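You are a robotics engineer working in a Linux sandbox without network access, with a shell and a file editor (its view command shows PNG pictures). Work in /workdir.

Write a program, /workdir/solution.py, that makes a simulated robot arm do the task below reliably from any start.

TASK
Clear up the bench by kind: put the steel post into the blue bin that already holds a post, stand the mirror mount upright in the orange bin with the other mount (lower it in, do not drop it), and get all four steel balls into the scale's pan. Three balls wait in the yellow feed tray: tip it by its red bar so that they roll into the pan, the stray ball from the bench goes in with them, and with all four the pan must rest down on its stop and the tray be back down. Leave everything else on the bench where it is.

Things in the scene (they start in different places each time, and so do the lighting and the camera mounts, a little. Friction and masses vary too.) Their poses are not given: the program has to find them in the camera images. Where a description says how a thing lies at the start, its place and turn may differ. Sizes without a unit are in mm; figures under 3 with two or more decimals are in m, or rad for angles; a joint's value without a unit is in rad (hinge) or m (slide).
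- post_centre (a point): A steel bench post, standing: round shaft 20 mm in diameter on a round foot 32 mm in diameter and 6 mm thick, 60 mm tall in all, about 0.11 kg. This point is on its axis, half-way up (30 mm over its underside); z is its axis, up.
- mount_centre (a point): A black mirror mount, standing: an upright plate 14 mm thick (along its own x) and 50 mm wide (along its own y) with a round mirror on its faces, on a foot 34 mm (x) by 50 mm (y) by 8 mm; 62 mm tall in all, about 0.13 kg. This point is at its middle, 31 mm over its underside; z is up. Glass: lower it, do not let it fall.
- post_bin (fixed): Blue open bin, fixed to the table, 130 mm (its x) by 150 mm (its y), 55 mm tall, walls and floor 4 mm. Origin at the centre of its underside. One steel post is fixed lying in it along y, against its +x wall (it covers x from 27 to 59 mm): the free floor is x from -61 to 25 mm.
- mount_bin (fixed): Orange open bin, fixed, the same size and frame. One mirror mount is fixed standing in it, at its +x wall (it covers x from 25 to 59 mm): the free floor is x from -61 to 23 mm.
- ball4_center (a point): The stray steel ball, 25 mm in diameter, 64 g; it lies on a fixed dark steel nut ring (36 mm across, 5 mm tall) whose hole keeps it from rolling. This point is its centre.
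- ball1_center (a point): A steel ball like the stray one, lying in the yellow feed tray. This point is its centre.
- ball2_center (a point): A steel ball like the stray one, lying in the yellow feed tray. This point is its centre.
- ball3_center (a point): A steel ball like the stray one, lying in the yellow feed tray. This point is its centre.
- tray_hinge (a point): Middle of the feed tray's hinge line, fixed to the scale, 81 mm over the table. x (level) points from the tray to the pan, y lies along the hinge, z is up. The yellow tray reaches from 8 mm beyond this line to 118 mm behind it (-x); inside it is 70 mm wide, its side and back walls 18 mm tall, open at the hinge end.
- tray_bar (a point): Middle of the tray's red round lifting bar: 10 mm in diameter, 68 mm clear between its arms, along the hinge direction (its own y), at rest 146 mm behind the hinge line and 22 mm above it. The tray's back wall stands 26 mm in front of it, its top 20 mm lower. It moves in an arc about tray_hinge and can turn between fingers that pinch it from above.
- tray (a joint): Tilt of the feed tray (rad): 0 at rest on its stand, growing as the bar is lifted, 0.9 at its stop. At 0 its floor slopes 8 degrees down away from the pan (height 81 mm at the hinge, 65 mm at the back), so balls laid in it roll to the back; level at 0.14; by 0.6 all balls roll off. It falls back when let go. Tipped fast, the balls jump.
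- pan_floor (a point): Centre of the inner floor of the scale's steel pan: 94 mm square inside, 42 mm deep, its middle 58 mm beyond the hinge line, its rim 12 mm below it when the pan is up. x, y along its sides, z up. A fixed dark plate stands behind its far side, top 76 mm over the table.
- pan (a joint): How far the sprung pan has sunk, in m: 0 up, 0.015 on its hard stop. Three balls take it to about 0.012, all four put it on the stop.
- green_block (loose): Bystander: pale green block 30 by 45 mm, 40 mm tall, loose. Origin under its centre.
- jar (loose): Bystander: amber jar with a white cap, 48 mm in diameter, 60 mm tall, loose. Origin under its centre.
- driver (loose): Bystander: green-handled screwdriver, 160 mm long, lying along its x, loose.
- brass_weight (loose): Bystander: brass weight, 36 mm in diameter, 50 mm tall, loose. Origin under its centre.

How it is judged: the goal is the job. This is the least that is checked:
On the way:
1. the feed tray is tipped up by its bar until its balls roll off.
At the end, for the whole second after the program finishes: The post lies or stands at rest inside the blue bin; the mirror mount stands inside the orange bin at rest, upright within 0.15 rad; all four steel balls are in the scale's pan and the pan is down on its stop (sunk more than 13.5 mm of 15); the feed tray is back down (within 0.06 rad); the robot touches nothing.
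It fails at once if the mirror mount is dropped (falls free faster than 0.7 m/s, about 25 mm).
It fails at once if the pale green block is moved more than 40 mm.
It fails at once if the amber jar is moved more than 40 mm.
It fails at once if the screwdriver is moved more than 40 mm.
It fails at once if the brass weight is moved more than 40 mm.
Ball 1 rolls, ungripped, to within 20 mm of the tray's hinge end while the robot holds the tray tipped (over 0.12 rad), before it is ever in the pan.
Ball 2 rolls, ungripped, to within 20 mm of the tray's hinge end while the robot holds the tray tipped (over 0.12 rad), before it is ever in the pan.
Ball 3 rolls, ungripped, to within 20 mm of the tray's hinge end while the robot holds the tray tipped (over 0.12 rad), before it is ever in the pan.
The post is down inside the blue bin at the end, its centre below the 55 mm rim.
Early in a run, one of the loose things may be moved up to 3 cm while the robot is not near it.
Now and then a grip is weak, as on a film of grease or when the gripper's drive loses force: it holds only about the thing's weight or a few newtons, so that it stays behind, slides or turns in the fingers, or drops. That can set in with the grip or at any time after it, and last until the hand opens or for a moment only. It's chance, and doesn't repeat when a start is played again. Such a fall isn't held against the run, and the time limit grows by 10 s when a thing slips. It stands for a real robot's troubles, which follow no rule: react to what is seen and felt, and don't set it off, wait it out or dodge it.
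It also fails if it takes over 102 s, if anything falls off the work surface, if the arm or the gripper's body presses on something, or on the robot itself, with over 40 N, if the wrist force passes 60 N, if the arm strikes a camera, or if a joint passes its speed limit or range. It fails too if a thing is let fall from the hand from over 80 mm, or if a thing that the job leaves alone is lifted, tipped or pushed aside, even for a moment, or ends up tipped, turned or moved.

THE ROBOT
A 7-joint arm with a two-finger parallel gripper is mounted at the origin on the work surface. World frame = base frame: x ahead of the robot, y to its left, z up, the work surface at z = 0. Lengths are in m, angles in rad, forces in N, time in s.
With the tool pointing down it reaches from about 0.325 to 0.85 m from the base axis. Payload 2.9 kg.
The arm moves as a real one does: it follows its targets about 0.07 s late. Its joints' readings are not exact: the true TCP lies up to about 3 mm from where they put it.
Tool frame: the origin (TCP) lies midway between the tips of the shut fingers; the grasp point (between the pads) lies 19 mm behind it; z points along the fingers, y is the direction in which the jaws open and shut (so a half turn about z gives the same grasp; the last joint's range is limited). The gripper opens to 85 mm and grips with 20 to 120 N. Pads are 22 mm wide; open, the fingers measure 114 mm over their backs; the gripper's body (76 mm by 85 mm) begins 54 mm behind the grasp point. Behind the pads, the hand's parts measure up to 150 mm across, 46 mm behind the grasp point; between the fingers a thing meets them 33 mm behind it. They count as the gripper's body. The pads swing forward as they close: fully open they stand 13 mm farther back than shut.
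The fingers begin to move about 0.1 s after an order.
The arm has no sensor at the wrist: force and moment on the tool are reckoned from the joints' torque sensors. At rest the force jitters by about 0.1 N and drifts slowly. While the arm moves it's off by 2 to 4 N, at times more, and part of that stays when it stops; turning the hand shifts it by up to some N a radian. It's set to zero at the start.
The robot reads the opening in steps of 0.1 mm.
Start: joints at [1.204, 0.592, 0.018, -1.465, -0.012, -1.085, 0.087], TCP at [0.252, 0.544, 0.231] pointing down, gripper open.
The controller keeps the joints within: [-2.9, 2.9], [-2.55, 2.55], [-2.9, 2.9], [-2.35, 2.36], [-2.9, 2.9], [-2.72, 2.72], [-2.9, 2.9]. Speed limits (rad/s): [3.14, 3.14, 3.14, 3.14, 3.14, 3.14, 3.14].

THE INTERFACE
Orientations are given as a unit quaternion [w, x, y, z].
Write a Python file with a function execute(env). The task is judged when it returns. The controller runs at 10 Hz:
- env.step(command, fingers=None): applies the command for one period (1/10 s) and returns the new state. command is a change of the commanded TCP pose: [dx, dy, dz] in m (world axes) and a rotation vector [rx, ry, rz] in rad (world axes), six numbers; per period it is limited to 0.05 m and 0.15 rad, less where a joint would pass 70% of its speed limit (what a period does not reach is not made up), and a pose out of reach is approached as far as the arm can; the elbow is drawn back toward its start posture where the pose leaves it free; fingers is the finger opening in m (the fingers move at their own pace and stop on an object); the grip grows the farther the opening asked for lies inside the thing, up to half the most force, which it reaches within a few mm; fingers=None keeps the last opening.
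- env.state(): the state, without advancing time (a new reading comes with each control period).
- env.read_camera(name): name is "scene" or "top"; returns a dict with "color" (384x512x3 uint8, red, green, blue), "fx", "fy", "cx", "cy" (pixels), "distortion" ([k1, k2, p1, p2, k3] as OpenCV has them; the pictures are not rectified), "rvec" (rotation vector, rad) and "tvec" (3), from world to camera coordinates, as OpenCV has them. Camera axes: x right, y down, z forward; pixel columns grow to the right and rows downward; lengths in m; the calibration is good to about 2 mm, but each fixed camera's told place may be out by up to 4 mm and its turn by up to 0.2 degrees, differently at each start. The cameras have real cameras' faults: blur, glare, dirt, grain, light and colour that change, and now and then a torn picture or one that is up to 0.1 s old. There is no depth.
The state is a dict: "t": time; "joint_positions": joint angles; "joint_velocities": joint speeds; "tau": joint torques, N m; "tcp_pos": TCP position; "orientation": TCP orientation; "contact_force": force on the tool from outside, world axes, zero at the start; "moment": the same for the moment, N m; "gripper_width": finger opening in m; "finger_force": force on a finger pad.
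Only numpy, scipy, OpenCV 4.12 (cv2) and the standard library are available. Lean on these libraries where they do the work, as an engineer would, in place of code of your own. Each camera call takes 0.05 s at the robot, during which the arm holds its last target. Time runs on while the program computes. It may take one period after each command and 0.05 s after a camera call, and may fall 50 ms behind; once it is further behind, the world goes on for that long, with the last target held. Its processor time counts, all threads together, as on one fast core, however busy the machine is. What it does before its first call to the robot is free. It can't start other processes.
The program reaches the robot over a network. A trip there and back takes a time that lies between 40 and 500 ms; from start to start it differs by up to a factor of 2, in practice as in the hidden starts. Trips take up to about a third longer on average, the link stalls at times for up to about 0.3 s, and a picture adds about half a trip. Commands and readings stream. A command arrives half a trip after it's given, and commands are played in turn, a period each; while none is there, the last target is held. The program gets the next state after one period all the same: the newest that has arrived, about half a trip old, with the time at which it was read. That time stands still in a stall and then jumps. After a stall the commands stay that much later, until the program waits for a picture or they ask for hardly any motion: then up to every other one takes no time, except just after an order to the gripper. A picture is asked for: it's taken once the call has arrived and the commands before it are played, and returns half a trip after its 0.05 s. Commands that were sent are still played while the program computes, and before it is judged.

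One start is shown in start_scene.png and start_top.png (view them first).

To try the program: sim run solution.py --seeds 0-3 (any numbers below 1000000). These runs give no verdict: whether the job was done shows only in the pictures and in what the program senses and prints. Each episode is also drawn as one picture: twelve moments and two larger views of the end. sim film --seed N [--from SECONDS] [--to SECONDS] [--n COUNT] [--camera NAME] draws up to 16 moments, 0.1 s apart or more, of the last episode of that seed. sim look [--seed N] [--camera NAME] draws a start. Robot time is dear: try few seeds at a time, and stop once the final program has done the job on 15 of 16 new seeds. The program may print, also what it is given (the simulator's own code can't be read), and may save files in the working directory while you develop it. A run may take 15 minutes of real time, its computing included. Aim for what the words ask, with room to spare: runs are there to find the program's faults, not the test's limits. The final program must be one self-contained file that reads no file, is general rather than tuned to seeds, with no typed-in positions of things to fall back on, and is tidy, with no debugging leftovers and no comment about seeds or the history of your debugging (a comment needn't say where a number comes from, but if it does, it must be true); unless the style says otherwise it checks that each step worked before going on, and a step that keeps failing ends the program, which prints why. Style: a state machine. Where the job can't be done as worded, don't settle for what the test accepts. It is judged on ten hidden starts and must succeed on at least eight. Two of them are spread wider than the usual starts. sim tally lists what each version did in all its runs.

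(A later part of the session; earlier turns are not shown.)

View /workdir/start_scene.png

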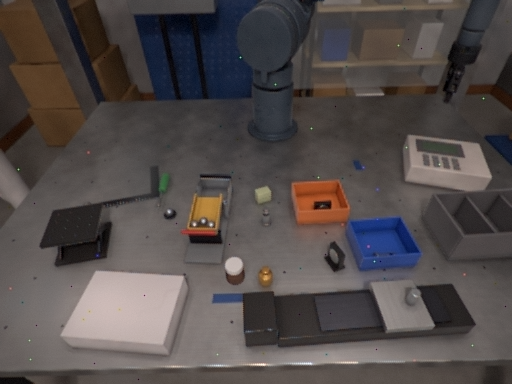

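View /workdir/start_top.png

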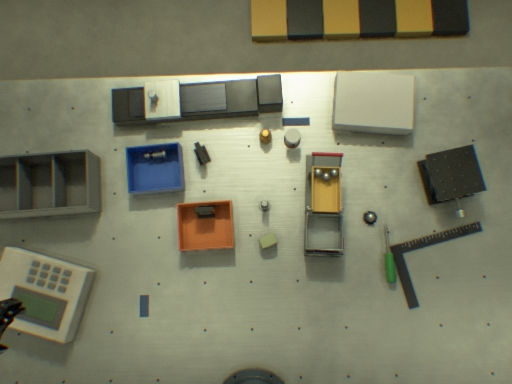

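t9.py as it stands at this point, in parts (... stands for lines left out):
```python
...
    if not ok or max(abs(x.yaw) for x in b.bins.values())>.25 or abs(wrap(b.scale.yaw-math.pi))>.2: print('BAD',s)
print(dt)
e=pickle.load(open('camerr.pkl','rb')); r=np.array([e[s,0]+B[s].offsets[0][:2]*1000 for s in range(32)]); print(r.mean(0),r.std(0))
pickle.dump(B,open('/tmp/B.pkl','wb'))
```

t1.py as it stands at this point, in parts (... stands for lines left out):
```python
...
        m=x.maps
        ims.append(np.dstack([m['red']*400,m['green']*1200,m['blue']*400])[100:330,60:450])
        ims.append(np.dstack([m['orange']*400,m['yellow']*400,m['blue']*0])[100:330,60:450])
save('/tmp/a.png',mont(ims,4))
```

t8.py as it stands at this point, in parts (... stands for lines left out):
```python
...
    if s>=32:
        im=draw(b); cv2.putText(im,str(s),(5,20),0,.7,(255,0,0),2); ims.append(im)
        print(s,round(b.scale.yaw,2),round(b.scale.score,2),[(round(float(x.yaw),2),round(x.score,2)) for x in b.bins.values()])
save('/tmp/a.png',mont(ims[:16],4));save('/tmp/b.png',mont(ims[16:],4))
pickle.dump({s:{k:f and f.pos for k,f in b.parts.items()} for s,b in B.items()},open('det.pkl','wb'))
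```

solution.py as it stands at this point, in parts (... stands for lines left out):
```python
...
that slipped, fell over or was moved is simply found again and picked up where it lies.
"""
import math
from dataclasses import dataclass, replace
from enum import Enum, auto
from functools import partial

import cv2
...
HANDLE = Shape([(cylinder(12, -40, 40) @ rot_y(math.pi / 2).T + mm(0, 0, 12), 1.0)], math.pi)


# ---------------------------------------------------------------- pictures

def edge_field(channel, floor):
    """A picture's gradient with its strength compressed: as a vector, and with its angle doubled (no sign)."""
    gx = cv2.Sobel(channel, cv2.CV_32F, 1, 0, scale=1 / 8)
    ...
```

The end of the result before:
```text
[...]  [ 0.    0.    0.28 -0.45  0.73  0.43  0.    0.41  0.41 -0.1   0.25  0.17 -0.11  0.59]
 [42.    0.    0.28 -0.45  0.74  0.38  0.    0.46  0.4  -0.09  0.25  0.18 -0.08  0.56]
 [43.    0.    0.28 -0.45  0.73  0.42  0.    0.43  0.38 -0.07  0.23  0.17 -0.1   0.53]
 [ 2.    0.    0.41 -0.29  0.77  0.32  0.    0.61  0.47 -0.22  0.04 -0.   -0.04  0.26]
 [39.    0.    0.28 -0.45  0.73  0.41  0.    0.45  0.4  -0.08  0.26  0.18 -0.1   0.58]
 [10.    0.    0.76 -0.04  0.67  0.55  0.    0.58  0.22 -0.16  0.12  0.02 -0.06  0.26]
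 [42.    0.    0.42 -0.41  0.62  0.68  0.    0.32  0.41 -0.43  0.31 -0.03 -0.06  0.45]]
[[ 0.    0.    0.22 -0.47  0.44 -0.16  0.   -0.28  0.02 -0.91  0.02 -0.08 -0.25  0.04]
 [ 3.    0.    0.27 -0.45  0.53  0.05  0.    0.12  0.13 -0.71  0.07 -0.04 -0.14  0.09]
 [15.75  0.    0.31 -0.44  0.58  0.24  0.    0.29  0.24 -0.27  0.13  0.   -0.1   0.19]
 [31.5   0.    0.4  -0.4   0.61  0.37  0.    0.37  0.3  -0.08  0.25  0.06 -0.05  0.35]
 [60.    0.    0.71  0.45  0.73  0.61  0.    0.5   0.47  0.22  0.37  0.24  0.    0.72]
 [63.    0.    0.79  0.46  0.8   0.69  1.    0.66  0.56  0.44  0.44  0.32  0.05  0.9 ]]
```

```bash
cd /workdir; cat > t15.py <<'E'
import pickle,numpy as np
from scipy.optimize import minimize
R=pickle.load(open('R.pkl','rb')); y=R[:,1]>0
X=np.c_[R[:,4],np.maximum(R[:,5],.3),R[:,10],np.minimum(R[:,11],.2),np.minimum(R[:,12],.15)]
def rep(w):
    sc=X@w; m=[(round(sc[(R[:,0]==s)&y].max()-sc[(R[:,0]==s)&~y].max(),2),s) for s in range(64)]
    print(np.round(w,2),[(float(a),b) for a,b in sorted(m)[:6]],'true min',np.sort(sc[y])[:3].round(2),'false max',np.sort(sc[~y])[-4:].round(2))
r=minimize(lambda w:np.logaddexp(0,-(2*y-1)*(X@w[:-1]+w[-1])).sum()+.002*(w[:-1]**2).sum(),np.zeros(6)); rep(r.x[:-1]/r.x[0])
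rep(np.array([1,.6,-.8,.8,1.2])); rep(np.array([1,.6,-1,1,1]));rep(np.array([1,.6,-1,2,0]))
E
python3 t15.py
```

```text
[ 1.    0.46 -0.69  0.75  0.85] [(0.07, 40), (0.16, 27), (0.18, 23), (0.18, 37), (0.19, 30), (0.19, 38)] true min [0.91 0.94 1.01] false max [0.91 0.93 0.95 0.99]
[ 1.   0.6 -0.8  0.8  1.2] [(0.06, 40), (0.19, 23), (0.21, 27), (0.22, 37), (0.23, 38), (0.24, 2)] true min [0.93 0.98 1.09] false max [0.97 0.97 0.99 1.07]
[ 1.   0.6 -1.   1.   1. ] [(0.06, 40), (0.21, 23), (0.22, 37), (0.23, 27), (0.24, 30), (0.24, 38)] true min [0.93 0.99 1.1 ] false max [0.97 0.97 0.99 1.08]
[ 1.   0.6 -1.   2.   0. ] [(0.01, 40), (0.06, 59), (0.08, 38), (0.09, 23), (0.1, 61), (0.17, 37)] true min [1.11 1.14 1.17] false max [1.14 1.16 1.17 1.22]
```

```bash
cd /workdir; python3 - <<'E'
s=open('p2.py').read()
a=s.index('class Bench'); head=s[:a]
fix=s[s.index('    def find_fixtures'):s.index('    def footprints')]
fix=fix.replace("        self.fixed = self.obstacles()\n        self.first_blobs = blob_map(self.views[0])\n","        self.first = views[0]\n        self.first_blobs = cv2.dilate(blob_map(self.first), np.ones((3, 3)))\n").replace("self.BIN_OF","BIN_OF")
s=head+'''def assign(options, least=0.4):
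    """For each name one of its fits, or None: the choice with the best total score and no place used twice."""
    fits = [(row, found) for row, name in enumerate(options) for found in options[name]]
    if len(fits) < 2:
        return {name: best_of(found for found in options[name] if found.score > least) for name in options}
    places = fclusterdata([found.pos[:2] for _, found in fits], 30 * MM, "distance") - 1
    scores, best = np.zeros((len(options), places.max() + 1 + len(options))), {}
    scores[:, places.max() + 1:] = least
    for (row, found), place in zip(fits, places):
        if found.score > scores[row, place]:
            scores[row, place], best[row, place] = found.score, found
    return {name: best.get(pair) for name, pair in zip(options, zip(*linear_sum_assignment(scores, maximize=True)))}


class Bench:
    """What the cameras know of the bench."""

    def __init__(self, env):
        self.env = env
        self.offsets = np.zeros((2, 3))
        self.views, self.first, self.first_blobs = [], None, None
        self.scale, self.bins, self.ring = None, {}, None
        self.bystanders = []
        self.parts = dict.fromkeys(RESTING)
        self.handled = {}  # kind -> where the hand last took hold of it
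        self.put_away = set()
        self.mirages = []  # places where the hand found nothing

    def take_pictures(self, top=2, scene=1):
        self.views = [View([self.env.read_camera(name) for _ in range(count)], offset)
                      for name, count, offset in zip(("top", "scene"), (top, scene), self.offsets)]

'''+fix+'''    def footprints(self):
        return [Prism.of(self.scale, -165, 115, -52, 52, 76)] + [Prism.around(found, 0.0) for found in self.bins.values()]

    def obstacles(self, besides=None, open_pan=False):
        scale = self.scale
        prisms = [Prism.of(scale, -122, 9, -52, 52, 100), Prism.of(scale, -152, -122, -43, 43, 108),
                  Prism.of(scale, -165, -122, -52, 52, 8), Prism.of(scale, 105, 116, -52, 52, 76)]
        prisms += [Prism.of(scale, 9, 105, *side, 69) for side in (((-52, -47), (47, 52)) if open_pan else ((-52, 52),))]
        for colour, found in self.bins.items():
            prisms += [Prism.of(found, *wall, 55) for wall in
                       ((-65, -61, -75, 75), (61, 65, -75, 75), (-65, 65, -75, -71), (-65, 65, 71, 75))]
            prisms.append(Prism.of(found, 25, 61, -32, 32, 66 if colour == "orange" else 36))
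        others = [found for kind, found in self.parts.items() if found and kind != besides]
        return prisms + self.bystanders + [Prism.around(found) for found in others]

    def hidden(self, thing):
        """Whether the scale or a bin hides the lower part of a thing from the scene camera."""
        start = thing.world(thing.shape.middle * 0.6)
        ray = start + np.outer(np.linspace(0, 0.18, 40), self.views[1].eye - start)
        return any(prism.distance(ray).min() < 0 for prism in self.footprints())

    def cues(self, shape):
        """How a thing on the table is seen; the first cue is the one to seek it with."""
        top, scene = self.views
        if shape in (HANDLE, BLOCK):
            return [Cue(top, "green"), Cue(scene, "green", 0.4)]
        if shape is BRASS:
            return [Cue(top, "gold"), Cue(top, "light", 0.5, signed=False), Cue(scene, "gold")]
        if shape is JAR:
            return [Cue(top, "light", 1.0, (JAR, JAR_DIM)), Cue(scene, "light", 0.8, (JAR, JAR_DIM)),
                    Cue(scene, "orange", 0.5, (JAR_GLASS,))]
        if shape is POST:
            return [Cue(top, "light", 1.0, (POST, POST_BRIGHT_TOP)), Cue(scene, "light", 0.4, (POST_LIT, POST.solid()))]
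        if shape is POST_LYING:
            return [Cue(top, "light", signed=False), Cue(scene, "light", 0.5, signed=False)]
        return [Cue(top, "light"), Cue(scene, "light", 0.4, signed=False)]

    def fits(self, shapes, spots, keep=3, reach=16 * MM):
        """The likeliest fits on the table of each of the shapes near the spots."""
        fits = []
        for shape in shapes:
            cues = self.cues(shape)
            tries = [search(cues[:1], Found(shape, spot), all_yaws(shape, 0.35), reach, 2 * MM) for spot in spots]
            for found in sorted(tries, key=lambda found: -found.score)[:keep]:
                if self.hidden(found):
                    found = refine([cue for cue in cues if cue.view is self.views[0]], found, 0.18)
                    found.score *= 0.9
                else:
                    found = refine(cues, found, 0.18)
                fits.append(found)
        return fits

    def round_fits(self, shape, allowed, keep, cue_count=1):
        spots = peaks(sweep(self.cues(shape)[:cue_count], shape, allowed), keep, 20 * MM)
        return self.fits([shape], spots, keep, 4 * MM)

    def post_likeness(self, found):
        """The post is faint, so besides its outline: is its head lighter than the ring round it, on plain table?"""
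        def circle(radius, z):
            return self.views[0].sample("light", found.world(cylinder(radius, z, z))[None])[0]

        top, scene = (search([cue], found, [0.0], 3 * MM, MM).score for cue in self.cues(POST))
        dip = circle(3, 59).mean() - np.min([circle(radius, 59) for radius in (9, 12, 15)], axis=0)
        return (top + 0.6 * max(scene, 0.3) - circle(30, 20).std()
                + min(dip.mean(), 0.2) + min(np.percentile(dip, 25), 0.15)) / 1.6

    def survey(self):
        """Find the bystanders and the parts that are not put away yet, in the newest pictures."""
        views, top = self.views, self.views[0]
        radius = np.hypot(PLAN[..., 0], PLAN[..., 1])
        table = outside(self.footprints(), 8 * MM) & (radius > 0.25)
        middle = table & (abs(PLAN[..., 1]) < 0.46)
        blobs = blob_map(top)

        green = colour_spots(views, "green", 25 * MM, 40 * MM, 3, middle) + colour_spots([top], "green", 25 * MM, 40 * MM, 3, middle)
        chosen = assign({"handle": self.fits([HANDLE], green[:2], 2), "block": self.fits([BLOCK], green, 5),
                         "brass": self.fits([BRASS], colour_spots(views, "gold", 30 * MM, 36 * MM, 3, middle))})
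        self.bystanders = [Prism.around(found) for found in chosen.values() if found]
        if chosen["handle"]:
            self.bystanders.append(Prism.of(chosen["handle"], -125, 125, -6, 6, 16))
        middle &= outside(self.bystanders, 14 * MM)

        untouched = [kind for kind in RESTING if kind not in self.handled]
        options = {"jar": self.round_fits(JAR, middle, 4, 2)}
        middle &= (radius < 0.8) & outside(self.mirages, 0.0)
        if "ball" in untouched:
            options["ball"] = self.round_fits(BALL_ON_RING, middle, 3)
        if "mount" in untouched:
            options["mount"] = self.fits([MOUNT], peaks(blobs * middle, 12, 20 * MM))
        chosen = assign(options, 0.46)
        jar = chosen.pop("jar")
        self.bystanders += [Prism.around(jar)] if jar else []
        self.parts.update(chosen)
        self.ring = chosen.get("ball") or self.ring
        taken = self.bystanders + [Prism.around(found) for found in (*chosen.values(), self.ring) if found]

        if "post" in untouched:
            tape = cv2.blur(top.sample("blue", PLAN + 20 * MM * UP), (7, 7)) > 0.13
            fits = self.round_fits(POST, middle & outside(taken, 18 * MM) & ~tape, 8)
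            fits = [replace(found, score=self.post_likeness(found)) for found in fits]
            self.parts["post"] = best_of(found for found in fits if found.score > 0.5)
            taken += [Prism.around(self.parts["post"])] if self.parts["post"] else []

        for kind in self.handled.keys() - self.put_away:
            self.parts[kind] = self.find_in_bins(kind) or self.find_on_table(
                kind, (blobs - 1.3 * self.first_blobs) * (table & outside(taken, 4 * MM)))

    def find_in_bins(self, kind):
        """A part that hides some of a bin's colour which the first picture showed."""
        grid = mm(*[[(x, y, 20) for x in range(-56, 57, 3)] for y in range(-66, 67, 3)])
        for colour, frame in self.bins.items():
            points = frame.world(grid)
            now, before = (cv2.GaussianBlur(view.sample(colour, points), (0, 0), 1.5) for view in (self.views[0], self.first))
            lost = before / np.median(before) - now / np.median(now)
            for other in self.put_away - {"ball"}:
                lost *= Prism.around(self.parts[other]).sideways(points) > 14 * MM
            self.lost = lost.max()
            if lost.max() > 0.4:
                spot = np.average(points[lost > 0.3], axis=0, weights=lost[lost > 0.3]) * (1, 1, 0) + BIN_FLOOR * UP
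                fits = []
                for shape in RESTING[kind]:
                    cues = [Cue(view, colour, weight, (shape.solid(),)) for view, weight in zip(self.views, (1.0, 0.001))]
                    fits.append(refine(cues, search(cues, Found(shape, spot), all_yaws(shape, 0.3), 18 * MM, 2 * MM), 0.15))
                self.binfits = fits
                return best_of(fits)
        return None

    def find_on_table(self, kind, novelty):
        """A part that lies where it was picked up, or where the first picture showed nothing."""
        fits = self.fits(RESTING[kind], peaks(novelty, 3, 20 * MM) + [self.handled[kind] * (1, 1, 0)], 2, 24 * MM)
        return best_of(found for found in fits if found.score > 0.5)

    def tray_is_down(self):
        bar = search([Cue(self.views[1], "red", shapes=(RED_BAR,))], self.scale, [self.scale.yaw], 20 * MM, MM)
        return bar.score > 0.3 and apart(bar.pos, self.scale.pos) < 7 * MM

    def tray_is_empty(self):
        """Whether the yellow of the tray's floor is whole, where balls would come to rest."""
        floor = mm(*[[(x, y, 10) for x in range(-106, -30, 3)] for y in range(-24, 25, 3)]) @ rot_y(-TRAY_SLOPE).T + HINGE
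        seen = [cv2.GaussianBlur(view.sample("yellow", self.scale.world(floor)), (0, 0), 1.2) for view in self.views]
        self.yellow = [float(x.min() / np.median(x)) for x in seen]
        return np.maximum(*[yellow / np.median(yellow) for yellow in seen]).min() > 0.45

    def balls_in_pan(self):
        """Where balls lie in the pan, in the scale's frame."""
        return []
'''
open('p2.py','w').write(s)
s=open('p1.py').read()
s=s.replace('''

# ---------------------------------------------------------------- pictures''','''
RESTING = {"mount": (MOUNT, MOUNT_ON_FACE, MOUNT_ON_EDGE), "post": (POST, POST_LYING), "ball": (BALL,)}
BIN_OF = {"mount": "orange", "post": "blue"}


# ---------------------------------------------------------------- pictures''')
open('p1.py','w').write(s)
E
cat > p3.py <<'E'


# ---------------------------------------------------------------- planning the hand's poses
# A pose is (x, y, z, yaw, tilt): the jaws stay level, and tilt turns the hand about their axis.

JAW_GAP = 12 * MM  # on each side of a thing, going in
SHOULDER = np.array([0.0, 0.0, 0.371])
WRIST_TO_TCP = 0.359
WRIST_REACH = (0.345, 0.84)


def hand_rotation(pose):
    return rot_z(pose[3]) @ rot_y(pose[4]) @ rot_x(math.pi)


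def raised(pose, by):
    return pose + (0, 0, by, 0, 0)


def at_height(pose, z):
    return raised(pose, z - pose[2])


def flipped(pose):
    """The same grasp with the two fingers swapped."""
    return np.array([*pose[:3], pose[3] + math.pi, -pose[4]])


def unwound(pose):
    """The pose with its yaw nearest to the middle of the last joint's range."""
    return np.array([*pose[:3], azimuth(pose) + wrap(pose[3] - azimuth(pose)), pose[4]])


def twist(pose):
    return abs(wrap(pose[3] - azimuth(pose)))


@cache
def hand_outline(opening):
    """Points on the outside of the gripper, in the tool frame."""
    half, back = opening / MM / 2, 13 * (opening / 0.085) ** 2
    levels = [(back + up, half, half + 14.5, 11) for up in (0, 12, 25)]
    levels += [(back + 38, half, half + 24, 15), (back + 51, 0, half + 32.5, 20), (73, 0, 42.5, 38),
               (75, 0, half / 3 + 60, 20), (95, 0, half / 3 + 60, 20), (100, 0, 42.5, 38), (140, 0, 45, 45)]
    return mm(*[(x, side * y, -up) for up, inner, outer, deep in levels for side in (-1, 1) for x in (-deep, 0, deep)
                for y in np.linspace(inner, outer, 2 + int((outer - inner) / 12))])


def hand_points(pose, opening):
    return hand_outline(opening) @ hand_rotation(pose).T + pose[:3]


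def reachable(pose):
    """Whether the wrist is within reach, with the hand not bent outward past the forearm."""
    fingers = hand_rotation(pose)[:, 2]
    wrist = pose[:3] - WRIST_TO_TCP * fingers - SHOULDER
    outward = fingers[:2] @ wrist[:2] / np.linalg.norm(wrist[:2])
    return WRIST_REACH[0] < np.linalg.norm(wrist) < WRIST_REACH[1] and outward < 0.1


@dataclass
class Hold:
    """The hand on a shape: the pose in the shape's frame, the size between the pads, and how much it is avoided."""
    shape: Shape
    pose: np.ndarray
    size: float
    cost: float = 0.0

    @property
    def opening(self):
        return min(self.size + 2 * JAW_GAP, 0.085)

    def on(self, found):
        return np.array([*found.world(self.pose[:3]), found.yaw + self.pose[3], self.pose[4]])

    def upright(self, shape):
        """The same hold once the tumbled shape is stood up again."""
        turn = self.shape.turn.T @ hand_rotation(self.pose)
        yaw = azimuth(turn[:, 1]) + math.pi / 2
        fingers = rot_z(-yaw) @ turn[:, 2]
        point = (self.pose[:3] + self.shape.shift) @ self.shape.turn
        return Hold(shape, np.array([*point, yaw, math.atan2(-fingers[0], -fingers[2])]), self.size)


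def holds(shape):
    """The ways to take hold of a shape."""
    def hold(x, y, z, yaw, size, cost=0.0, tilt=0.0):
        return Hold(shape, np.array([*mm(x, y, z), yaw, tilt]), size * MM, cost)

    turns = np.arange(0, math.pi - 0.01, math.pi / 12)
    depths = ((18, 0.0), (30, 0.3), (41, 0.8))
    if shape is BALL_ON_RING or shape is BALL:
        return [hold(0, 0, 8 if shape is BALL_ON_RING else 4, yaw, 25) for yaw in turns]
    if shape is POST:
        return [hold(0, 0, z, yaw, 20, cost) for z, cost in depths for yaw in turns]
    if shape is POST_LYING:
        return [hold(0, 0, 4, 0, 20)]
    if shape is MOUNT:
        return ([hold(0, 0, z, 0, 50, cost) for z, cost in depths]
                + [hold(0, y, z, math.pi / 2, 14, cost + 0.5 + abs(y) / 20) for z, cost in depths for y in (0, -12, 12)])
    if shape is MOUNT_ON_FACE:
        return [hold(-8, 0, 12, 0, 50, tilt=0.85), hold(-8, 0, 11, 0, 50, 0.5, 0.65), hold(0, 0, 4, 0, 50, 3.0)]
    return [hold(-2, 0, 24, 0, 14, tilt=0.8), hold(-2, 0, 24, 0, 14, 0.5, 0.55), hold(4, 0, 15, 0, 14, 3.0)]


def crowding(gap):
    """The cost of coming this near to something."""
    return (max(0.0, 22 * MM - gap) / (8 * MM)) ** 2 + 20 * (gap < 5 * MM)


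@dataclass
class Transfer:
    """One pick and place."""
    kind: str
    hold: Hold
    pick: np.ndarray
    place: np.ndarray
    load: np.ndarray  # points of the thing, in the tool frame
    to_goal: bool


def grid_spots(frame, xs, ys, z):
    """(point, cost) over a frame's floor; the first x and y are liked best."""
    return [(frame.world(mm(x, y, 0)) + z * UP, (abs(x - xs[0]) + abs(y - ys[0])) / 100) for x in xs for y in ys]


def goal_spots(bench, kind):
    if kind != "ball":
        return bench.bins[BIN_OF[kind]].yaw, grid_spots(bench.bins[BIN_OF[kind]], (-19, -9), (0, -25, 25), BIN_FLOOR)
    balls = bench.balls_in_pan()
    above_balls = PAN_FLOOR[2] - PAN_SINK * min(len(balls) or 3, 3) + 28 * MM
    spots = grid_spots(bench.scale, (62, 52, 72), (0, -12, 12), above_balls)
    return bench.scale.yaw, [(spot, cost + sum(max(0.0, 1 - apart(bench.scale.local(spot), ball) / (25 * MM)) for ball in balls))
                             for spot, cost in spots]


def table_spots(bench, found):
    """Free table near a thing, to turn it over on."""
    free = outside(bench.footprints() + bench.obstacles(), 60 * MM) & (abs(PLAN[..., 1]) < 0.33)
    free &= abs(np.hypot(PLAN[..., 0], PLAN[..., 1]) - 0.52) < 0.13
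    nearness = free / (0.1 + np.linalg.norm(PLAN - found.pos, axis=2))
    points = PLAN[::12, ::12][nearness[::12, ::12] > 0]
    return [(spot, apart(spot, found.pos) * 3) for spot in sorted(points, key=lambda p: apart(p, found.pos))[:6]]


def best_place(hold, pick, start, spots, yaws, obstacles):
    """The least costly way to set a held thing down: (cost, pick pose, place pose), or None."""
    options = []
    for spot, cost in spots:
        for yaw in yaws:
            goal = Found(hold.shape, spot, yaw)
            place = hold.on(goal)
            if not reachable(place):
                continue
            pair = min((pick, place), (flipped(pick), flipped(place)), key=lambda pair: max(map(twist, pair)))
            pair = [unwound(pose) for pose in pair]
            turning = abs(pair[1][3] - pair[0][3]) + 0.3 * abs(pair[0][3] - start[3]) + 5 * max(0.0, max(map(twist, pair)) - 1.9)
            points = np.vstack([hand_points(place, hold.opening), goal.world(hold.shape.points)])
            gap = clearance(points, obstacles)
            if gap > 5 * MM:
                options.append((cost + 0.3 * turning + 0.5 * crowding(gap), *pair))
    return min(options, key=lambda option: option[0], default=None)


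def plan_transfer(bench, kind, start):
    """How to get a part to its goal, or, if it lies badly, to a better place on the table."""
    found = bench.parts[kind]
    obstacles = bench.obstacles(kind)
    picks = []
    for hold in holds(found.shape):
        pick = hold.on(found)
        points = hand_points(pick, hold.opening)
        gap = clearance(points, obstacles)
        if gap > 0 and (reachable(pick) or not pick[4]):
            picks.append((hold.cost + crowding(gap) + 0.1 * abs(wrap(pick[3] - azimuth(pick), math.pi)), hold, pick))
    for _, hold, pick in sorted(picks, key=lambda option: option[0]):
        fallen = kind == "mount" and found.shape is not MOUNT
        after = hold.upright(MOUNT) if fallen and pick[4] else hold
        tries = [] if fallen and not pick[4] else [(True, *goal_spots(bench, kind))]
        if fallen:
            tries.append((False, 0.0, table_spots(bench, found)))
        for to_goal, yaw, spots in tries:
            yaws = yaw - after.pose[3] + np.arange(8) * math.pi / 4
            if not to_goal and not pick[4]:
                spots, yaws = spots[:1], azimuth(spots[0][0]) + np.array([-1.2, 1.2]) if spots else []
            best = best_place(after, pick, start, spots, yaws, bench.obstacles(kind, open_pan=kind == "ball"))
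            if best:
                _, pick, place = best
                load = (found.world(found.shape.points) - pick[:3]) @ hand_rotation(pick)
                return Transfer(kind, hold, pick, place, load, to_goal)
    raise Failure(f"there is no room to move the {kind}, which is {found.shape.name} at {found.pos.round(3)}")


def between(start, end, share):
    """A pose part of the way along a sweep round the robot's base."""
    pose = start + (end - start) * share
    angle = azimuth(start) + (azimuth(end) - azimuth(start)) * share
    radius = math.hypot(*start[:2]) * (1 - share) + math.hypot(*end[:2]) * share
    pose[:2] = radius * math.cos(angle), radius * math.sin(angle)
    return pose


def carry_height(job, obstacles):
    """The lowest TCP height at which the hand and its load pass well clear of everything."""
    poses = [at_height(between(job.pick, job.place, share), 0.0) for share in np.linspace(0, 1, 30)]
    points = np.vstack([np.vstack([hand_points(pose, job.hold.size)[::3], job.load @ hand_rotation(pose).T + pose[:3]])
                        for pose in poses])
    needs = [20 * MM - points[:, 2].min(), job.pick[2] + 20 * MM, job.place[2] + 20 * MM]
    for prism in obstacles:
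        over = prism.sideways(points) < 18 * MM
        if over.any():
            needs.append(prism.top + 24 * MM - points[over, 2].min())
    return max(needs)


# ---------------------------------------------------------------- moving

FREE_HEIGHT = 0.135  # for the empty hand, over everything
PARK_RADIUS, PARK_AZIMUTH, PARK_HEIGHT = 0.43, 1.12, 0.17  # beside the base, out of both cameras' way
FIRM, LIGHT = 2.0 * MM, 0.9 * MM  # how far inside a thing the opening is asked for
FORCE_LIMIT = 30.0


class Mishap(Exception):
    """A step went wrong in a way that another try may mend."""


def eased(duration, ramp):
    """Shares of a move, period by period, at an even speed with smooth ends."""
    speed = np.convolve(np.ones(max(1, math.ceil(duration / PERIOD))), np.hanning(ramp + 2)[1:-1])
    return np.cumsum(speed) / speed.sum()


def route(start, stops, speed, climb=0.25, overlap=2):
    """Poses through a list of stops, one for each period, with the corners rounded."""
    legs, origin = [], start
    for end in stops:
        swing = azimuth(end) - azimuth(start)
        length = np.linalg.norm(between(start, end, 0.51)[:2] - between(start, end, 0.49)[:2]) * 50
        duration = max(length / speed, abs(end[2] - start[2]) / climb, abs(end[3] - start[3]) / 1.2,
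                       abs(end[3] - start[3] - swing) / 1.5, abs(end[4] - start[4]) / 0.7)
        if duration > 0.004:
            ramp = 5 if length > 0.1 else 3
            legs.append(np.diff([start] + [between(start, end, share) for share in eased(duration, ramp)], axis=0))
        start = end
    steps = np.zeros((0, 5))
    for leg in legs:
        shared = min(overlap, len(steps) // 3, len(leg) // 3)
        leg[:shared] += steps[len(steps) - shared:]
        steps = np.vstack([steps[:len(steps) - shared], leg])
    return origin + np.cumsum(steps, axis=0)


class Arm:
    """The arm and its gripper. Readings come some periods late, so whatever may touch is done slowly."""

    def __init__(self, env):
        self.env = env
        self.state = env.state()
        self.fresh = True
        self.anchor()
        self.pose = np.array([*self.sent_pos, azimuth(self.sent_turn.as_matrix()[:, 0]), 0.0])

    def anchor(self):
        """Take the reading as the pose that has been commanded so far."""
        self.sent_pos = np.array(self.state["tcp_pos"], float)
        self.sent_turn = Rotation.from_quat(np.roll(self.state["orientation"], -1))

    @property
    def force(self):
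        return np.array(self.state["contact_force"], float)

    @property
    def width(self):
        return self.state["gripper_width"]

    @property
    def squeeze(self):
        return self.state["finger_force"]

    def step(self, pose=None, fingers=None):
        self.pose = self.pose if pose is None else np.array(pose)
        move = self.pose[:3] - self.sent_pos
        turn = (Rotation.from_matrix(hand_rotation(self.pose)) * self.sent_turn.inv()).as_rotvec()
        move *= min(1.0, 0.05 / (np.linalg.norm(move) + 1e-12))
        turn *= min(1.0, 0.15 / (np.linalg.norm(turn) + 1e-12))
        self.sent_pos, self.sent_turn = self.sent_pos + move, Rotation.from_rotvec(turn) * self.sent_turn
        before, self.state = self.state["t"], self.env.step([*move, *turn], fingers)
        self.fresh = self.state["t"] > before

    def follow(self, poses, fingers=None, watch=None):
        for pose in poses:
            self.step(pose, fingers)
            fingers = None
            if watch:
                watch()

    def go(self, *stops, speed=0.45, climb=0.25, fingers=None, watch=None):
        self.follow(route(self.pose, stops, speed, climb), fingers, watch)

    def wait(self, until, least, most, fingers=None, watch=None):
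        """Hold still for some new readings, until a condition holds. Returns whether it did."""
        readings = 0
        for _ in range(most + 10):
            before = self.state
            self.step(fingers=fingers)
            fingers = None
            readings += self.fresh
            if watch:
                watch()
            if self.fresh and readings >= least and until(before):
                return True
            if readings >= most:
                break
        return False

    def pause(self, readings, fingers=None, watch=None):
        self.wait(lambda _: True, readings, readings, fingers, watch)

    def settle(self, watch=None):
        """Wait for the arm to stand, and make up whatever the controller left out of the last moves."""
        def still(before):
            return np.linalg.norm(self.state["tcp_pos"] - before["tcp_pos"]) < 0.01 * (self.state["t"] - before["t"])

        for _ in range(3):
            self.wait(still, 4, 15, watch=watch)
            off = np.linalg.norm(self.state["tcp_pos"] - self.pose[:3])
            turned = (Rotation.from_quat(np.roll(self.state["orientation"], -1)) * self.sent_turn.inv()).magnitude()
            if off > 2 * MM or turned > 0.02:
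                self.anchor()
            if off < 8 * MM and turned < 0.05:
                return
        raise Mishap(f"the arm does not reach {self.pose.round(3)}")

    def open(self, opening):
        start = self.width
        self.wait(lambda _: self.squeeze < 1 and self.width > min(start + 3 * MM, opening - MM), 1, 15, opening)

    def guard(self):
        """A watch that objects when the tool's force has changed much from what it is now."""
        start = self.force

        def watch():
            if np.linalg.norm(self.force - start) > FORCE_LIMIT:
                raise Mishap("the hand ran into something")
        return watch

    def park(self):
        angle = math.copysign(PARK_AZIMUTH, self.pose[1])
        height = max(self.pose[2], FREE_HEIGHT)
        self.go(at_height(self.pose, height),
                np.array([PARK_RADIUS * math.cos(angle), PARK_RADIUS * math.sin(angle), PARK_HEIGHT,
                          angle + np.clip(self.pose[3] - azimuth(self.pose), -1.2, 1.2), 0.0]))


# ---------------------------------------------------------------- the job

class State(Enum):
    FIND_FIXTURES = auto()
    PINCH_BAR = auto()
    TIP_TRAY = auto()
    INSPECT = auto()
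    PICK = auto()
    CARRY = auto()
    SET_DOWN = auto()
    BACK_OFF = auto()
    DONE = auto()


class Job:
    """The state machine. Each state's method does its step, checks it, and returns the next state."""

    MAX_TRIES = 4
    TIP_ANGLE = 0.64
    BAR_DEPTH = 12 * MM  # of the fingertips below the bar's axis

    def __init__(self, env):
        self.arm, self.bench = Arm(env), Bench(env)
        self.tries = Counter()
        self.transfer = None
        self.trouble = "none"

    def run(self):
        state = State.FIND_FIXTURES
        while state is not State.DONE:
            try:
                state = getattr(self, state.name.lower())()
            except Mishap as mishap:
                self.trouble = str(mishap)
                self.say(f"{state.name}: {mishap}")
                state = State.BACK_OFF
        self.say("done")

    def say(self, text):
        print(f"{self.arm.state['t']:5.1f} s  {text}")

    def count_try(self, step):
        self.tries[step] += 1
        if self.tries[step] > self.MAX_TRIES:
            raise Failure(f"{step} failed {self.MAX_TRIES} times (last mishap: {self.trouble})")

    def find_fixtures(self):
        self.count_try("finding the bins and the scale")
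        self.bench.take_pictures(2, 2)
        return State.PINCH_BAR if self.bench.find_fixtures() else State.FIND_FIXTURES

    def pinch_bar(self):
        """The bar does not give way, so the fingers creep shut and the hand moves over to the pad that touches first."""
        self.count_try("tipping the tray")
        arm, scale = self.arm, self.bench.scale
        pose = np.array([*scale.world(HINGE + BAR - self.BAR_DEPTH * UP), scale.yaw + math.pi / 2, 0.0])
        pose = min(unwound(pose), unwound(flipped(pose)), key=lambda option: abs(option[3] - arm.pose[3]))
        opening = BAR_SIZE + 20 * MM
        arm.go(at_height(pose, FREE_HEIGHT), fingers=opening)
        arm.settle()
        arm.go(pose, climb=0.1, watch=arm.guard())
        opening -= 6 * MM
        arm.pause(4, opening, arm.guard())
        along, rest, guard = rot_z(scale.yaw)[:, 0], arm.force, arm.guard()
        while opening > BAR_SIZE - LIGHT:
            if arm.fresh:
                opening = max(opening - MM, BAR_SIZE - LIGHT)
            arm.step(fingers=opening)
            push = (arm.force - rest) @ along
            if arm.squeeze > 2 and arm.width > BAR_SIZE + MM and abs(push) > 3:
                shift = math.copysign((arm.width - BAR_SIZE) / 2, push)
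                arm.step(arm.pose + (*(shift * along), 0, 0))
                arm.pause(4)
        if not arm.wait(lambda _: arm.squeeze > 5 and arm.width < BAR_SIZE + MM, 2, 10, watch=guard):
            raise Mishap("the bar is not between the fingers")
        return State.TIP_TRAY

    def tip_tray(self):
        """Lead the bar up its arc, let the balls roll off, and lead it back down."""
        arm, scale = self.arm, self.bench.scale
        start, guard = arm.pose, arm.guard()
        angle = self.TIP_ANGLE + 0.05 * (self.tries["tipping the tray"] - 1)

        def watch():
            guard()
            if arm.squeeze < 1:
                raise Mishap("the bar slipped out of the fingers")

        def arc(tilts):
            return [start + (*(rot_z(scale.yaw) @ (rot_y(tilt) @ BAR - BAR)), 0, 0) for tilt in tilts]

        arm.follow(arc(angle * eased(2.6, 5)), watch=watch)
        arm.pause(6, watch=watch)
        arm.follow(arc(angle + (0.012 - angle) * eased(1.5, 6)), watch=watch)
        arm.pause(2)
        arm.open(BAR_SIZE + 18 * MM)
        self.say("tipped the tray")
        return State.INSPECT

    def inspect(self):
        """Look at the whole bench, and choose the first thing that is still undone."""
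        bench = self.bench
        self.arm.park()
        self.arm.pause(2)
        bench.take_pictures()
        if not bench.tray_is_empty():
            self.trouble = "balls stayed in the tray"
            return State.PINCH_BAR
        bench.survey()
        for kind in RESTING:
            if kind in bench.put_away or self.is_put_away(kind):
                bench.put_away.add(kind)
            elif bench.parts[kind] is None:
                self.count_try(f"finding the {kind}")
                return State.INSPECT
            else:
                self.count_try(f"moving the {kind}")
                self.transfer = plan_transfer(bench, kind, self.arm.pose)
                return State.PICK
        if not bench.tray_is_down():
            self.count_try("seeing the tray back down")
            return State.INSPECT
        return State.DONE

    def is_put_away(self, kind):
        bench, found = self.bench, self.bench.parts[kind]
        if kind == "ball":
            return kind in bench.handled
        if found is None or Prism.around(bench.bins[BIN_OF[kind]], 0.0).sideways(found.pos) > 0:
            return False
        return kind == "post" or found.shape is MOUNT

    def pick(self):
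        arm, job = self.arm, self.transfer
        found = self.bench.parts[job.kind]
        self.say(f"picking up the {job.kind}, {found.shape.name} at {found.pos.round(3)}")
        arm.go(at_height(job.pick, FREE_HEIGHT), fingers=job.hold.opening)
        arm.settle()
        arm.go(raised(job.pick, 12 * MM), job.pick, climb=0.16, watch=arm.guard())
        arm.pause(1)
        self.bench.handled[job.kind] = found.pos
        size = job.hold.size
        if not arm.wait(lambda _: arm.squeeze > 10 and abs(arm.width - size) < 4 * MM, 2, 14, size - FIRM):
            raise Mishap(f"no grip on the {job.kind}: {arm.squeeze:.0f} N at {arm.width / MM:.1f} mm")
        return State.CARRY

    def watch_load(self):
        guard = self.arm.guard()

        def watch():
            if self.arm.squeeze < 1:
                raise Mishap(f"the {self.transfer.kind} slipped out of the fingers")
            guard()
        return watch

    def carry(self):
        arm, job = self.arm, self.transfer
        height = carry_height(job, self.bench.obstacles(job.kind))
        watch = self.watch_load()
        arm.go(at_height(job.pick, height), at_height(job.place, height), speed=0.33, climb=0.16, watch=watch)
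        arm.settle(watch)
        return State.SET_DOWN

    def set_down(self):
        """The last stretch is made with a light grip, so that a thing that touches early slides up the pads."""
        arm, job = self.arm, self.transfer
        watch = self.watch_load()
        if job.kind == "ball":
            arm.go(job.place, climb=0.12, watch=watch)
        else:
            arm.go(raised(job.place, 20 * MM), climb=0.12, watch=watch)
            arm.go(raised(job.place, -1 * MM), climb=0.035, fingers=job.hold.size - LIGHT, watch=watch)
        arm.pause(2)
        arm.open(job.hold.opening)
        return State.INSPECT

    def back_off(self):
        """After a mishap: give way to where the arm really is, and let go."""
        arm = self.arm
        arm.open(min(arm.width + 20 * MM, 0.085))
        return State.INSPECT


def execute(env):
    try:
        Job(env).run()
    except Failure as failure:
        print(f"giving up: {failure}")
E
sed -i 's/^from functools import partial/from functools import cache, partial/; s/^from dataclasses/from collections import Counter\nfrom dataclasses/' p1.py
cat > wrap.py <<'E'


import pickle as _pk, time as _tm, traceback as _tb
class _Log:
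    def __init__(s,env): s.env=env; s.log=[]; s.pics=[]; s.job=None
    def state(s): return s.env.state()
    def step(s,c,f=None):
        st=s.env.step(c,f); s.log.append((s.job.arm.pose.copy(),f,st)); return st
    def read_camera(s,n):
        d=dict(s.env.read_camera(n)); s.pics.append({**d,'name':n,'t':s.env.state()['t']}); return d
def execute(env):
    e=_Log(env); j=e.job=Job(e); marks=[]
    for st in State:
        n=st.name.lower()
        if hasattr(j,n):
            def mk(f,n):
                def g(): marks.append((len(e.log),len(e.pics),n,j.transfer and j.transfer.kind)); return f()
                return g
            setattr(j,n,mk(getattr(j,n),n))
    if '_inject' in globals(): _inject(j,e)
    try: j.run()
    except Failure as f: print('giving up:',f)
    except Exception: print(_tb.format_exc())
    finally:
        name='/workdir/runs/r%d.pkl'%(_tm.time_ns()//1000%10**9); _pk.dump((e.log,e.pics,marks),open(name,'wb')); print(name)
E
mkdir -p runs; cat > mk.sh <<'E'
cat p1.py p2.py p3.py > solution.py; cp solution.py sol_v.py; cat solution.py wrap.py > devsol.py
E
sh mk.sh; cat > t16.py <<'E'
from t7 import *
B=pickle.load(open('/tmp/B.pkl','rb')); lab=pickle.load(open('lab.pkl','rb')); ims=[]
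np.set_printoptions(precision=2,suppress=True,linewidth=200)
for s,o in B.items():
    b=Bench(None); b.views=o.views; b.scale=o.scale; b.bins=o.bins
    for v in b.views: v.fields={}
    t=time.time(); b.survey(); dt=time.time()-t
    e={k:round(apart(f.pos,lab[s][k])*1000) if f else None for k,f in b.parts.items()}
    line=f'{s} {dt:.2f} '+('BAD %s %d'%(e,len(b.bystanders)) if any(v is None or v>9 for v in e.values()) or len(b.bystanders)!=5 else '')+f' empty={b.tray_is_empty()} down={b.tray_is_down()} '
    im=draw(b,res=.003); cv2.putText(im,str(s),(5,20),0,.7,(255,0,0),2); ims.append(im)
    for k in RESTING:
        t=time.time(); j=plan_transfer(b,k,np.array([.18,.38,.17,1.1,0])); h=carry_height(j,b.obstacles(k))
        line+='| %s w%d z%d gap %d/%d h%d tw %.1f %.1f (%.2fs)'%(k,j.hold.size*1000,j.pick[2]*1000,clearance(hand_points(j.pick,j.hold.opening),b.obstacles(k))*1000,clearance(hand_points(j.place,j.hold.opening),b.obstacles(k,True))*1000,h*1000,twist(j.pick),twist(j.place),time.time()-t)
        b.parts[k]=None
    print(line)
save('/tmp/a.png',mont(ims[:36],6));save('/tmp/b.png',mont(ims[36:],6))
E
python3 t16.py
```

```text
0 0.97  empty=False down=True | mount w50 z18 gap 48/17 h97 tw 0.3 0.4 (0.02s)| post w20 z18 gap 27/26 h97 tw 0.0 1.0 (0.02s)| ball w25 z8 gap 43/7 h132 tw 0.0 0.6 (0.03s)
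1 0.94  empty=False down=True | mount w50 z18 gap 38/17 h102 tw 1.2 0.5 (0.02s)| post w20 z18 gap 32/26 h97 tw 0.1 0.1 (0.03s)| ball w25 z8 gap 24/7 h132 tw 0.1 0.4 (0.03s)
2 0.93  empty=False down=True | mount w50 z18 gap 50/17 h102 tw 1.6 0.4 (0.02s)| post w20 z18 gap 46/26 h97 tw 0.1 0.6 (0.03s)| ball w25 z8 gap 22/8 h101 tw 0.1 0.3 (0.03s)
3 0.98  empty=False down=True | mount w50 z18 gap 24/17 h108 tw 0.2 1.0 (0.02s)| post w20 z18 gap 23/26 h97 tw 0.8 0.5 (0.02s)| ball w25 z8 gap 22/8 h132 tw 0.4 0.4 (0.03s)
4 0.97  empty=False down=True | mount w50 z18 gap 33/17 h108 tw 1.0 0.7 (0.02s)| post w20 z18 gap 25/26 h97 tw 0.0 0.9 (0.03s)| ball w25 z8 gap 22/7 h108 tw 0.1 0.3 (0.03s)
5 0.96  empty=False down=True | mount w50 z30 gap 21/19 h120 tw 1.4 0.7 (0.02s)| post w20 z18 gap 50/26 h97 tw 0.1 0.5 (0.02s)| ball w25 z8 gap 24/7 h101 tw 1.7 0.3 (0.03s)
6 0.96  empty=False down=True | mount w50 z41 gap 19/19 h165 tw 0.4 0.5 (0.02s)| post w20 z18 gap 35/26 h97 tw 0.1 0.7 (0.02s)| ball w25 z8 gap 29/7 h101 tw 0.3 0.2 (0.03s)
7 0.92  empty=False down=True | mount w50 z18 gap 30/17 h108 tw 0.4 0.5 (0.02s)| post w20 z18 gap 23/26 h142 tw 0.3 0.6 (0.03s)| ball w25 z8 gap 24/7 h132 tw 0.3 0.3 (0.03s)
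8 0.95  empty=False down=True | mount w14 z18 gap 24/25 h108 tw 1.4 0.4 (0.02s)| post w20 z18 gap 46/26 h97 tw 0.0 0.5 (0.02s)| ball w25 z8 gap 22/7 h132 tw 0.1 0.3 (0.03s)
9 0.94  empty=False down=True | mount w14 z41 gap 15/18 h141 tw 1.1 0.6 (0.02s)| post w20 z18 gap 50/26 h97 tw 0.0 0.4 (0.02s)| ball w25 z8 gap 22/8 h101 tw 0.1 0.4 (0.03s)
10 0.99  empty=False down=True | mount w50 z18 gap 19/17 h97 tw 1.1 0.4 (0.02s)| post w20 z18 gap 31/26 h97 tw 0.0 0.7 (0.02s)| ball w25 z8 gap 17/7 h108 tw 0.4 0.3 (0.03s)
11 0.95  empty=False down=True | mount w50 z18 gap 38/17 h108 tw 1.6 0.6 (0.02s)| post w20 z18 gap 27/26 h97 tw 1.9 0.9 (0.03s)| ball w25 z8 gap 21/7 h101 tw 0.9 0.6 (0.03s)
12 0.95  empty=False down=True | mount w50 z18 gap 27/17 h108 tw 0.3 0.6 (0.02s)| post w20 z18 gap 43/26 h142 tw 0.1 0.4 (0.03s)| ball w25 z8 gap 11/7 h101 tw 1.4 0.1 (0.03s)
13 0.94  empty=False down=True | mount w50 z18 gap 22/17 h118 tw 1.1 0.8 (0.02s)| post w20 z18 gap 28/26 h97 tw 0.1 0.5 (0.03s)| ball w25 z8 gap 22/7 h101 tw 0.6 0.1 (0.03s)
14 0.96  empty=False down=True | mount w50 z18 gap 44/17 h108 tw 1.8 0.7 (0.02s)| post w20 z18 gap 29/26 h97 tw 0.0 0.4 (0.02s)| ball w25 z8 gap 50/7 h132 tw 0.0 0.4 (0.03s)
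15 0.95  empty=False down=True | mount w50 z18 gap 36/17 h97 tw 0.4 0.4 (0.02s)| post w20 z18 gap 50/26 h97 tw 0.0 0.8 (0.02s)| ball w25 z8 gap 29/7 h101 tw 0.1 0.5 (0.03s)
16 0.99  empty=False down=True | mount w50 z18 gap 37/17 h142 tw 1.3 0.3 (0.02s)| post w20 z18 gap 23/26 h97 tw 1.3 0.5 (0.03s)| ball w25 z8 gap 8/7 h108 tw 1.4 0.1 (0.03s)
17 1.02  empty=False down=True | mount w50 z18 gap 44/17 h97 tw 0.2 0.2 (0.02s)| post w20 z18 gap 22/26 h97 tw 2.0 0.6 (0.02s)| ball w25 z8 gap 48/7 h132 tw 0.1 0.5 (0.03s)
18 1.04  empty=False down=True | mount w50 z18 gap 26/17 h108 tw 0.2 0.8 (0.02s)| post w20 z18 gap 22/26 h142 tw 0.4 0.4 (0.02s)| ball w25 z8 gap 50/7 h132 tw 0.0 0.5 (0.03s)
19 0.99  empty=False down=True | mount w50 z18 gap 50/17 h108 tw 0.9 0.7 (0.02s)| post w20 z18 gap 25/26 h97 tw 0.3 0.5 (0.02s)| ball w25 z8 gap 50/8 h108 tw 0.1 0.3 (0.03s)
20 0.95  empty=False down=True | mount w14 z18 gap 18/25 h108 tw 1.5 0.4 (0.02s)| post w20 z18 gap 22/26 h142 tw 0.7 0.5 (0.03s)| ball w25 z8 gap 30/7 h132 tw 0.8 0.4 (0.03s)
21 0.97  empty=False down=True | mount w50 z18 gap 20/17 h142 tw 1.7 0.5 (0.02s)| post w20 z18 gap 18/26 h118 tw 0.6 0.7 (0.03s)| ball w25 z8 gap 27/7 h101 tw 1.9 0.4 (0.03s)
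22 0.97  empty=False down=True | mount w50 z18 gap 43/17 h108 tw 1.5 0.4 (0.02s)| post w20 z18 gap 50/26 h97 tw 0.1 0.3 (0.02s)| ball w25 z8 gap 23/7 h108 tw 0.3 0.3 (0.03s)
23 0.96  empty=False down=True | mount w50 z18 gap 38/17 h97 tw 0.1 0.4 (0.02s)| post w20 z18 gap 46/26 h97 tw 0.0 0.7 (0.02s)| ball w25 z8 gap 21/7 h101 tw 0.8 0.3 (0.03s)
24 0.95  empty=False down=True | mount w50 z18 gap 18/17 h108 tw 0.4 0.9 (0.02s)| post w20 z18 gap 20/26 h97 tw 0.7 0.4 (0.02s)| ball w25 z8 gap 29/8 h108 tw 0.0 0.6 (0.03s)
25 0.96  empty=False down=True | mount w50 z18 gap 34/17 h97 tw 0.3 0.2 (0.02s)| post w20 z18 gap 22/26 h97 tw 0.8 0.7 (0.02s)| ball w25 z8 gap 13/7 h132 tw 0.2 0.4 (0.03s)
26 0.92  empty=False down=True | mount w14 z30 gap 19/19 h130 tw 0.5 0.4 (0.02s)| post w20 z18 gap 31/26 h97 tw 0.1 0.5 (0.02s)| ball w25 z8 gap 27/7 h132 tw 0.0 0.4 (0.03s)
27 0.97 BAD {'mount': 8, 'post': 724, 'ball': 7} 5 empty=False down=True | mount w50 z18 gap 22/17 h108 tw 1.2 0.7 (0.02s)| post w20 z18 gap 50/20 h102 tw 0.1 0.6 (0.03s)| ball w25 z8 gap 24/7 h132 tw 0.6 0.3 (0.03s)
28 0.96  empty=False down=True | mount w50 z18 gap 29/17 h118 tw 0.6 0.3 (0.02s)| post w20 z18 gap 26/26 h97 tw 0.2 0.8 (0.03s)| ball w25 z8 gap 26/7 h108 tw 0.5 0.3 (0.03s)
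29 0.93  empty=False down=True | mount w50 z18 gap 36/17 h108 tw 0.9 0.4 (0.02s)| post w20 z18 gap 22/26 h97 tw 0.5 0.6 (0.03s)| ball w25 z8 gap 22/7 h132 tw 1.1 0.2 (0.03s)
30 0.93  empty=False down=True | mount w14 z18 gap 38/25 h108 tw 1.1 0.5 (0.02s)| post w20 z18 gap 30/26 h97 tw 1.3 0.5 (0.03s)| ball w25 z8 gap 28/7 h132 tw 1.2 0.6 (0.03s)
31 0.91  empty=False down=True | mount w50 z18 gap 30/17 h108 tw 0.5 0.9 (0.02s)| post w20 z18 gap 25/26 h97 tw 0.2 0.2 (0.02s)| ball w25 z8 gap 16/7 h108 tw 1.3 0.5 (0.03s)
32 0.95  empty=False down=True | mount w50 z18 gap 19/17 h108 tw 0.3 0.6 (0.02s)| post w20 z18 gap 31/26 h97 tw 0.0 0.6 (0.03s)| ball w25 z8 gap 29/7 h101 tw 1.8 0.4 (0.03s)
33 0.94  empty=False down=True | mount w50 z30 gap 22/19 h120 tw 0.6 0.6 (0.02s)| post w20 z18 gap 34/26 h142 tw 0.1 0.5 (0.02s)| ball w25 z8 gap 15/7 h101 tw 1.4 0.1 (0.03s)
34 0.94  empty=False down=True | mount w50 z18 gap 50/17 h97 tw 0.7 0.3 (0.02s)| post w20 z18 gap 26/26 h97 tw 0.9 0.6 (0.03s)| ball w25 z8 gap 48/7 h132 tw 0.1 0.4 (0.03s)
35 0.93  empty=False down=True | mount w50 z18 gap 27/17 h97 tw 1.3 0.1 (0.02s)| post w20 z18 gap 20/26 h97 tw 1.1 0.5 (0.03s)| ball w25 z8 gap 34/7 h108 tw 0.0 0.2 (0.03s)
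36 0.93  empty=False down=True | mount w50 z18 gap 48/17 h118 tw 0.1 0.2 (0.02s)| post w20 z18 gap 20/26 h97 tw 0.6 0.8 (0.03s)| ball w25 z8 gap 50/7 h132 tw 0.0 0.4 (0.03s)
37 0.94  empty=False down=True | mount w14 z18 gap 26/25 h108 tw 0.0 0.8 (0.02s)| post w20 z18 gap 21/26 h97 tw 1.0 0.2 (0.02s)| ball w25 z8 gap 19/7 h101 tw 1.5 0.1 (0.03s)
38 0.95  empty=False down=True | mount w50 z18 gap 25/17 h97 tw 0.6 0.5 (0.02s)| post w20 z18 gap 50/26 h97 tw 0.1 0.3 (0.02s)| ball w25 z8 gap 45/7 h101 tw 0.1 0.5 (0.03s)
39 0.95  empty=False down=True | mount w50 z18 gap 43/17 h108 tw 1.4 0.7 (0.02s)| post w20 z18 gap 50/26 h97 tw 0.1 0.3 (0.02s)| ball w25 z8 gap 29/7 h108 tw 0.6 0.2 (0.03s)
40 0.97  empty=False down=True | mount w50 z18 gap 42/17 h108 tw 1.4 0.7 (0.02s)| post w20 z18 gap 27/26 h97 tw 0.3 0.5 (0.03s)| ball w25 z8 gap 8/7 h108 tw 1.6 0.5 (0.03s)
41 0.96  empty=False down=True | mount w50 z18 gap 35/17 h97 tw 0.7 0.4 (0.02s)| post w20 z18 gap 30/26 h97 tw 0.1 0.5 (0.02s)| ball w25 z8 gap 24/8 h101 tw 0.7 0.3 (0.03s)
42 0.96  empty=False down=True | mount w50 z41 gap 17/19 h125 tw 1.0 0.2 (0.02s)| post w20 z18 gap 50/26 h97 tw 0.1 0.4 (0.02s)| ball w25 z8 gap 22/8 h101 tw 0.8 0.5 (0.03s)
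43 0.95  empty=False down=True | mount w50 z18 gap 50/17 h97 tw 0.1 0.5 (0.02s)| post w20 z18 gap 26/26 h97 tw 0.0 0.6 (0.02s)| ball w25 z8 gap 35/7 h132 tw 0.1 0.4 (0.03s)
44 0.97  empty=False down=True | mount w50 z18 gap 47/17 h102 tw 1.7 0.6 (0.02s)| post w20 z18 gap 50/26 h97 tw 0.1 0.6 (0.02s)| ball w25 z8 gap 25/7 h101 tw 1.0 0.5 (0.03s)
45 0.97  empty=False down=True | mount w14 z30 gap 24/30 h109 tw 1.6 0.2 (0.02s)| post w20 z18 gap 28/26 h97 tw 1.0 0.2 (0.03s)| ball w25 z8 gap 12/8 h108 tw 1.7 0.3 (0.03s)
46 0.96  empty=False down=True | mount w50 z18 gap 19/17 h97 tw 1.7 0.3 (0.02s)| post w20 z18 gap 27/26 h97 tw 0.4 0.3 (0.02s)| ball w25 z8 gap 27/7 h132 tw 0.6 0.4 (0.03s)
47 0.99  empty=False down=True | mount w50 z18 gap 25/17 h150 tw 1.4 0.2 (0.02s)| post w20 z18 gap 22/26 h97 tw 0.7 0.8 (0.03s)| ball w25 z8 gap 22/7 h132 tw 1.3 0.3 (0.03s)
48 0.99  empty=False down=True | mount w14 z18 gap 19/25 h108 tw 0.9 0.2 (0.02s)| post w20 z30 gap 20/31 h109 tw 1.9 0.3 (0.03s)| ball w25 z8 gap 25/7 h101 tw 0.6 0.5 (0.03s)
49 0.98  empty=False down=True | mount w50 z18 gap 23/17 h97 tw 0.8 0.1 (0.02s)| post w20 z18 gap 50/26 h97 tw 0.0 0.7 (0.02s)| ball w25 z8 gap 40/7 h132 tw 0.1 0.5 (0.03s)
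50 1.00  empty=False down=True | mount w14 z18 gap 28/25 h97 tw 0.9 0.2 (0.02s)| post w20 z18 gap 27/26 h118 tw 0.3 0.2 (0.02s)| ball w25 z8 gap 22/7 h132 tw 0.0 0.3 (0.03s)
51 0.95  empty=False down=True | mount w50 z18 gap 19/17 h108 tw 1.6 0.5 (0.02s)| post w20 z18 gap 22/26 h97 tw 0.9 0.4 (0.03s)| ball w25 z8 gap 21/7 h101 tw 0.1 0.3 (0.03s)
52 0.98  empty=False down=True | mount w50 z18 gap 39/17 h108 tw 1.3 0.6 (0.02s)| post w20 z18 gap 23/26 h142 tw 0.4 0.6 (0.03s)| ball w25 z8 gap 22/7 h108 tw 0.7 0.2 (0.03s)
53 0.93  empty=False down=True | mount w14 z18 gap 37/25 h108 tw 1.1 0.4 (0.02s)| post w20 z18 gap 31/26 h97 tw 0.0 0.2 (0.02s)| ball w25 z8 gap 30/7 h108 tw 0.1 0.5 (0.03s)
54 0.96  empty=False down=True | mount w50 z18 gap 37/17 h108 tw 0.5 0.8 (0.02s)| post w20 z18 gap 22/26 h97 tw 0.6 0.2 (0.02s)| ball w25 z8 gap 21/7 h132 tw 0.7 0.1 (0.03s)
55 0.97  empty=False down=True | mount w50 z41 gap 15/19 h131 tw 0.8 0.3 (0.02s)| post w20 z18 gap 50/26 h142 tw 0.0 0.6 (0.02s)| ball w25 z8 gap 40/7 h132 tw 0.1 0.0 (0.03s)
56 0.93  empty=False down=True | mount w50 z18 gap 20/17 h118 tw 0.6 0.3 (0.02s)| post w20 z18 gap 37/26 h97 tw 0.0 0.4 (0.03s)| ball w25 z8 gap 21/7 h132 tw 0.3 0.6 (0.03s)
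57 0.93  empty=False down=True | mount w50 z18 gap 37/17 h97 tw 1.1 0.4 (0.02s)| post w20 z18 gap 27/26 h97 tw 0.0 0.8 (0.02s)| ball w25 z8 gap 43/7 h132 tw 0.0 0.5 (0.03s)
58 0.98  empty=False down=True | mount w50 z18 gap 21/17 h108 tw 1.4 0.7 (0.02s)| post w20 z18 gap 25/26 h97 tw 0.1 0.6 (0.02s)| ball w25 z8 gap 50/7 h101 tw 0.0 0.5 (0.03s)
59 0.96  empty=False down=True | mount w14 z18 gap 44/25 h108 tw 0.2 0.5 (0.02s)| post w20 z18 gap 19/26 h118 tw 0.2 0.3 (0.02s)| ball w25 z8 gap 30/7 h108 tw 1.2 0.1 (0.03s)
60 0.98  empty=False down=True | mount w50 z18 gap 50/17 h108 tw 0.2 0.5 (0.02s)| post w20 z18 gap 50/26 h97 tw 0.0 0.1 (0.02s)| ball w25 z8 gap 23/7 h108 tw 0.4 0.5 (0.03s)
61 0.94  empty=False down=True | mount w14 z18 gap 26/25 h108 tw 1.0 0.4 (0.02s)| post w20 z18 gap 47/26 h118 tw 0.1 0.2 (0.03s)| ball w25 z8 gap 22/7 h101 tw 0.7 0.3 (0.03s)
62 0.95  empty=False down=True | mount w50 z18 gap 31/17 h108 tw 1.3 0.6 (0.02s)| post w20 z18 gap 25/26 h142 tw 0.0 0.5 (0.03s)| ball w25 z8 gap 24/7 h132 tw 0.1 0.1 (0.03s)
63 0.99  empty=False down=True | mount w14 z18 gap 24/15 h142 tw 0.8 0.6 (0.02s)| post w20 z18 gap 23/26 h97 tw 0.9 0.4 (0.02s)| ball w25 z8 gap 30/7 h132 tw 0.5 0.3 (0.03s)
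```

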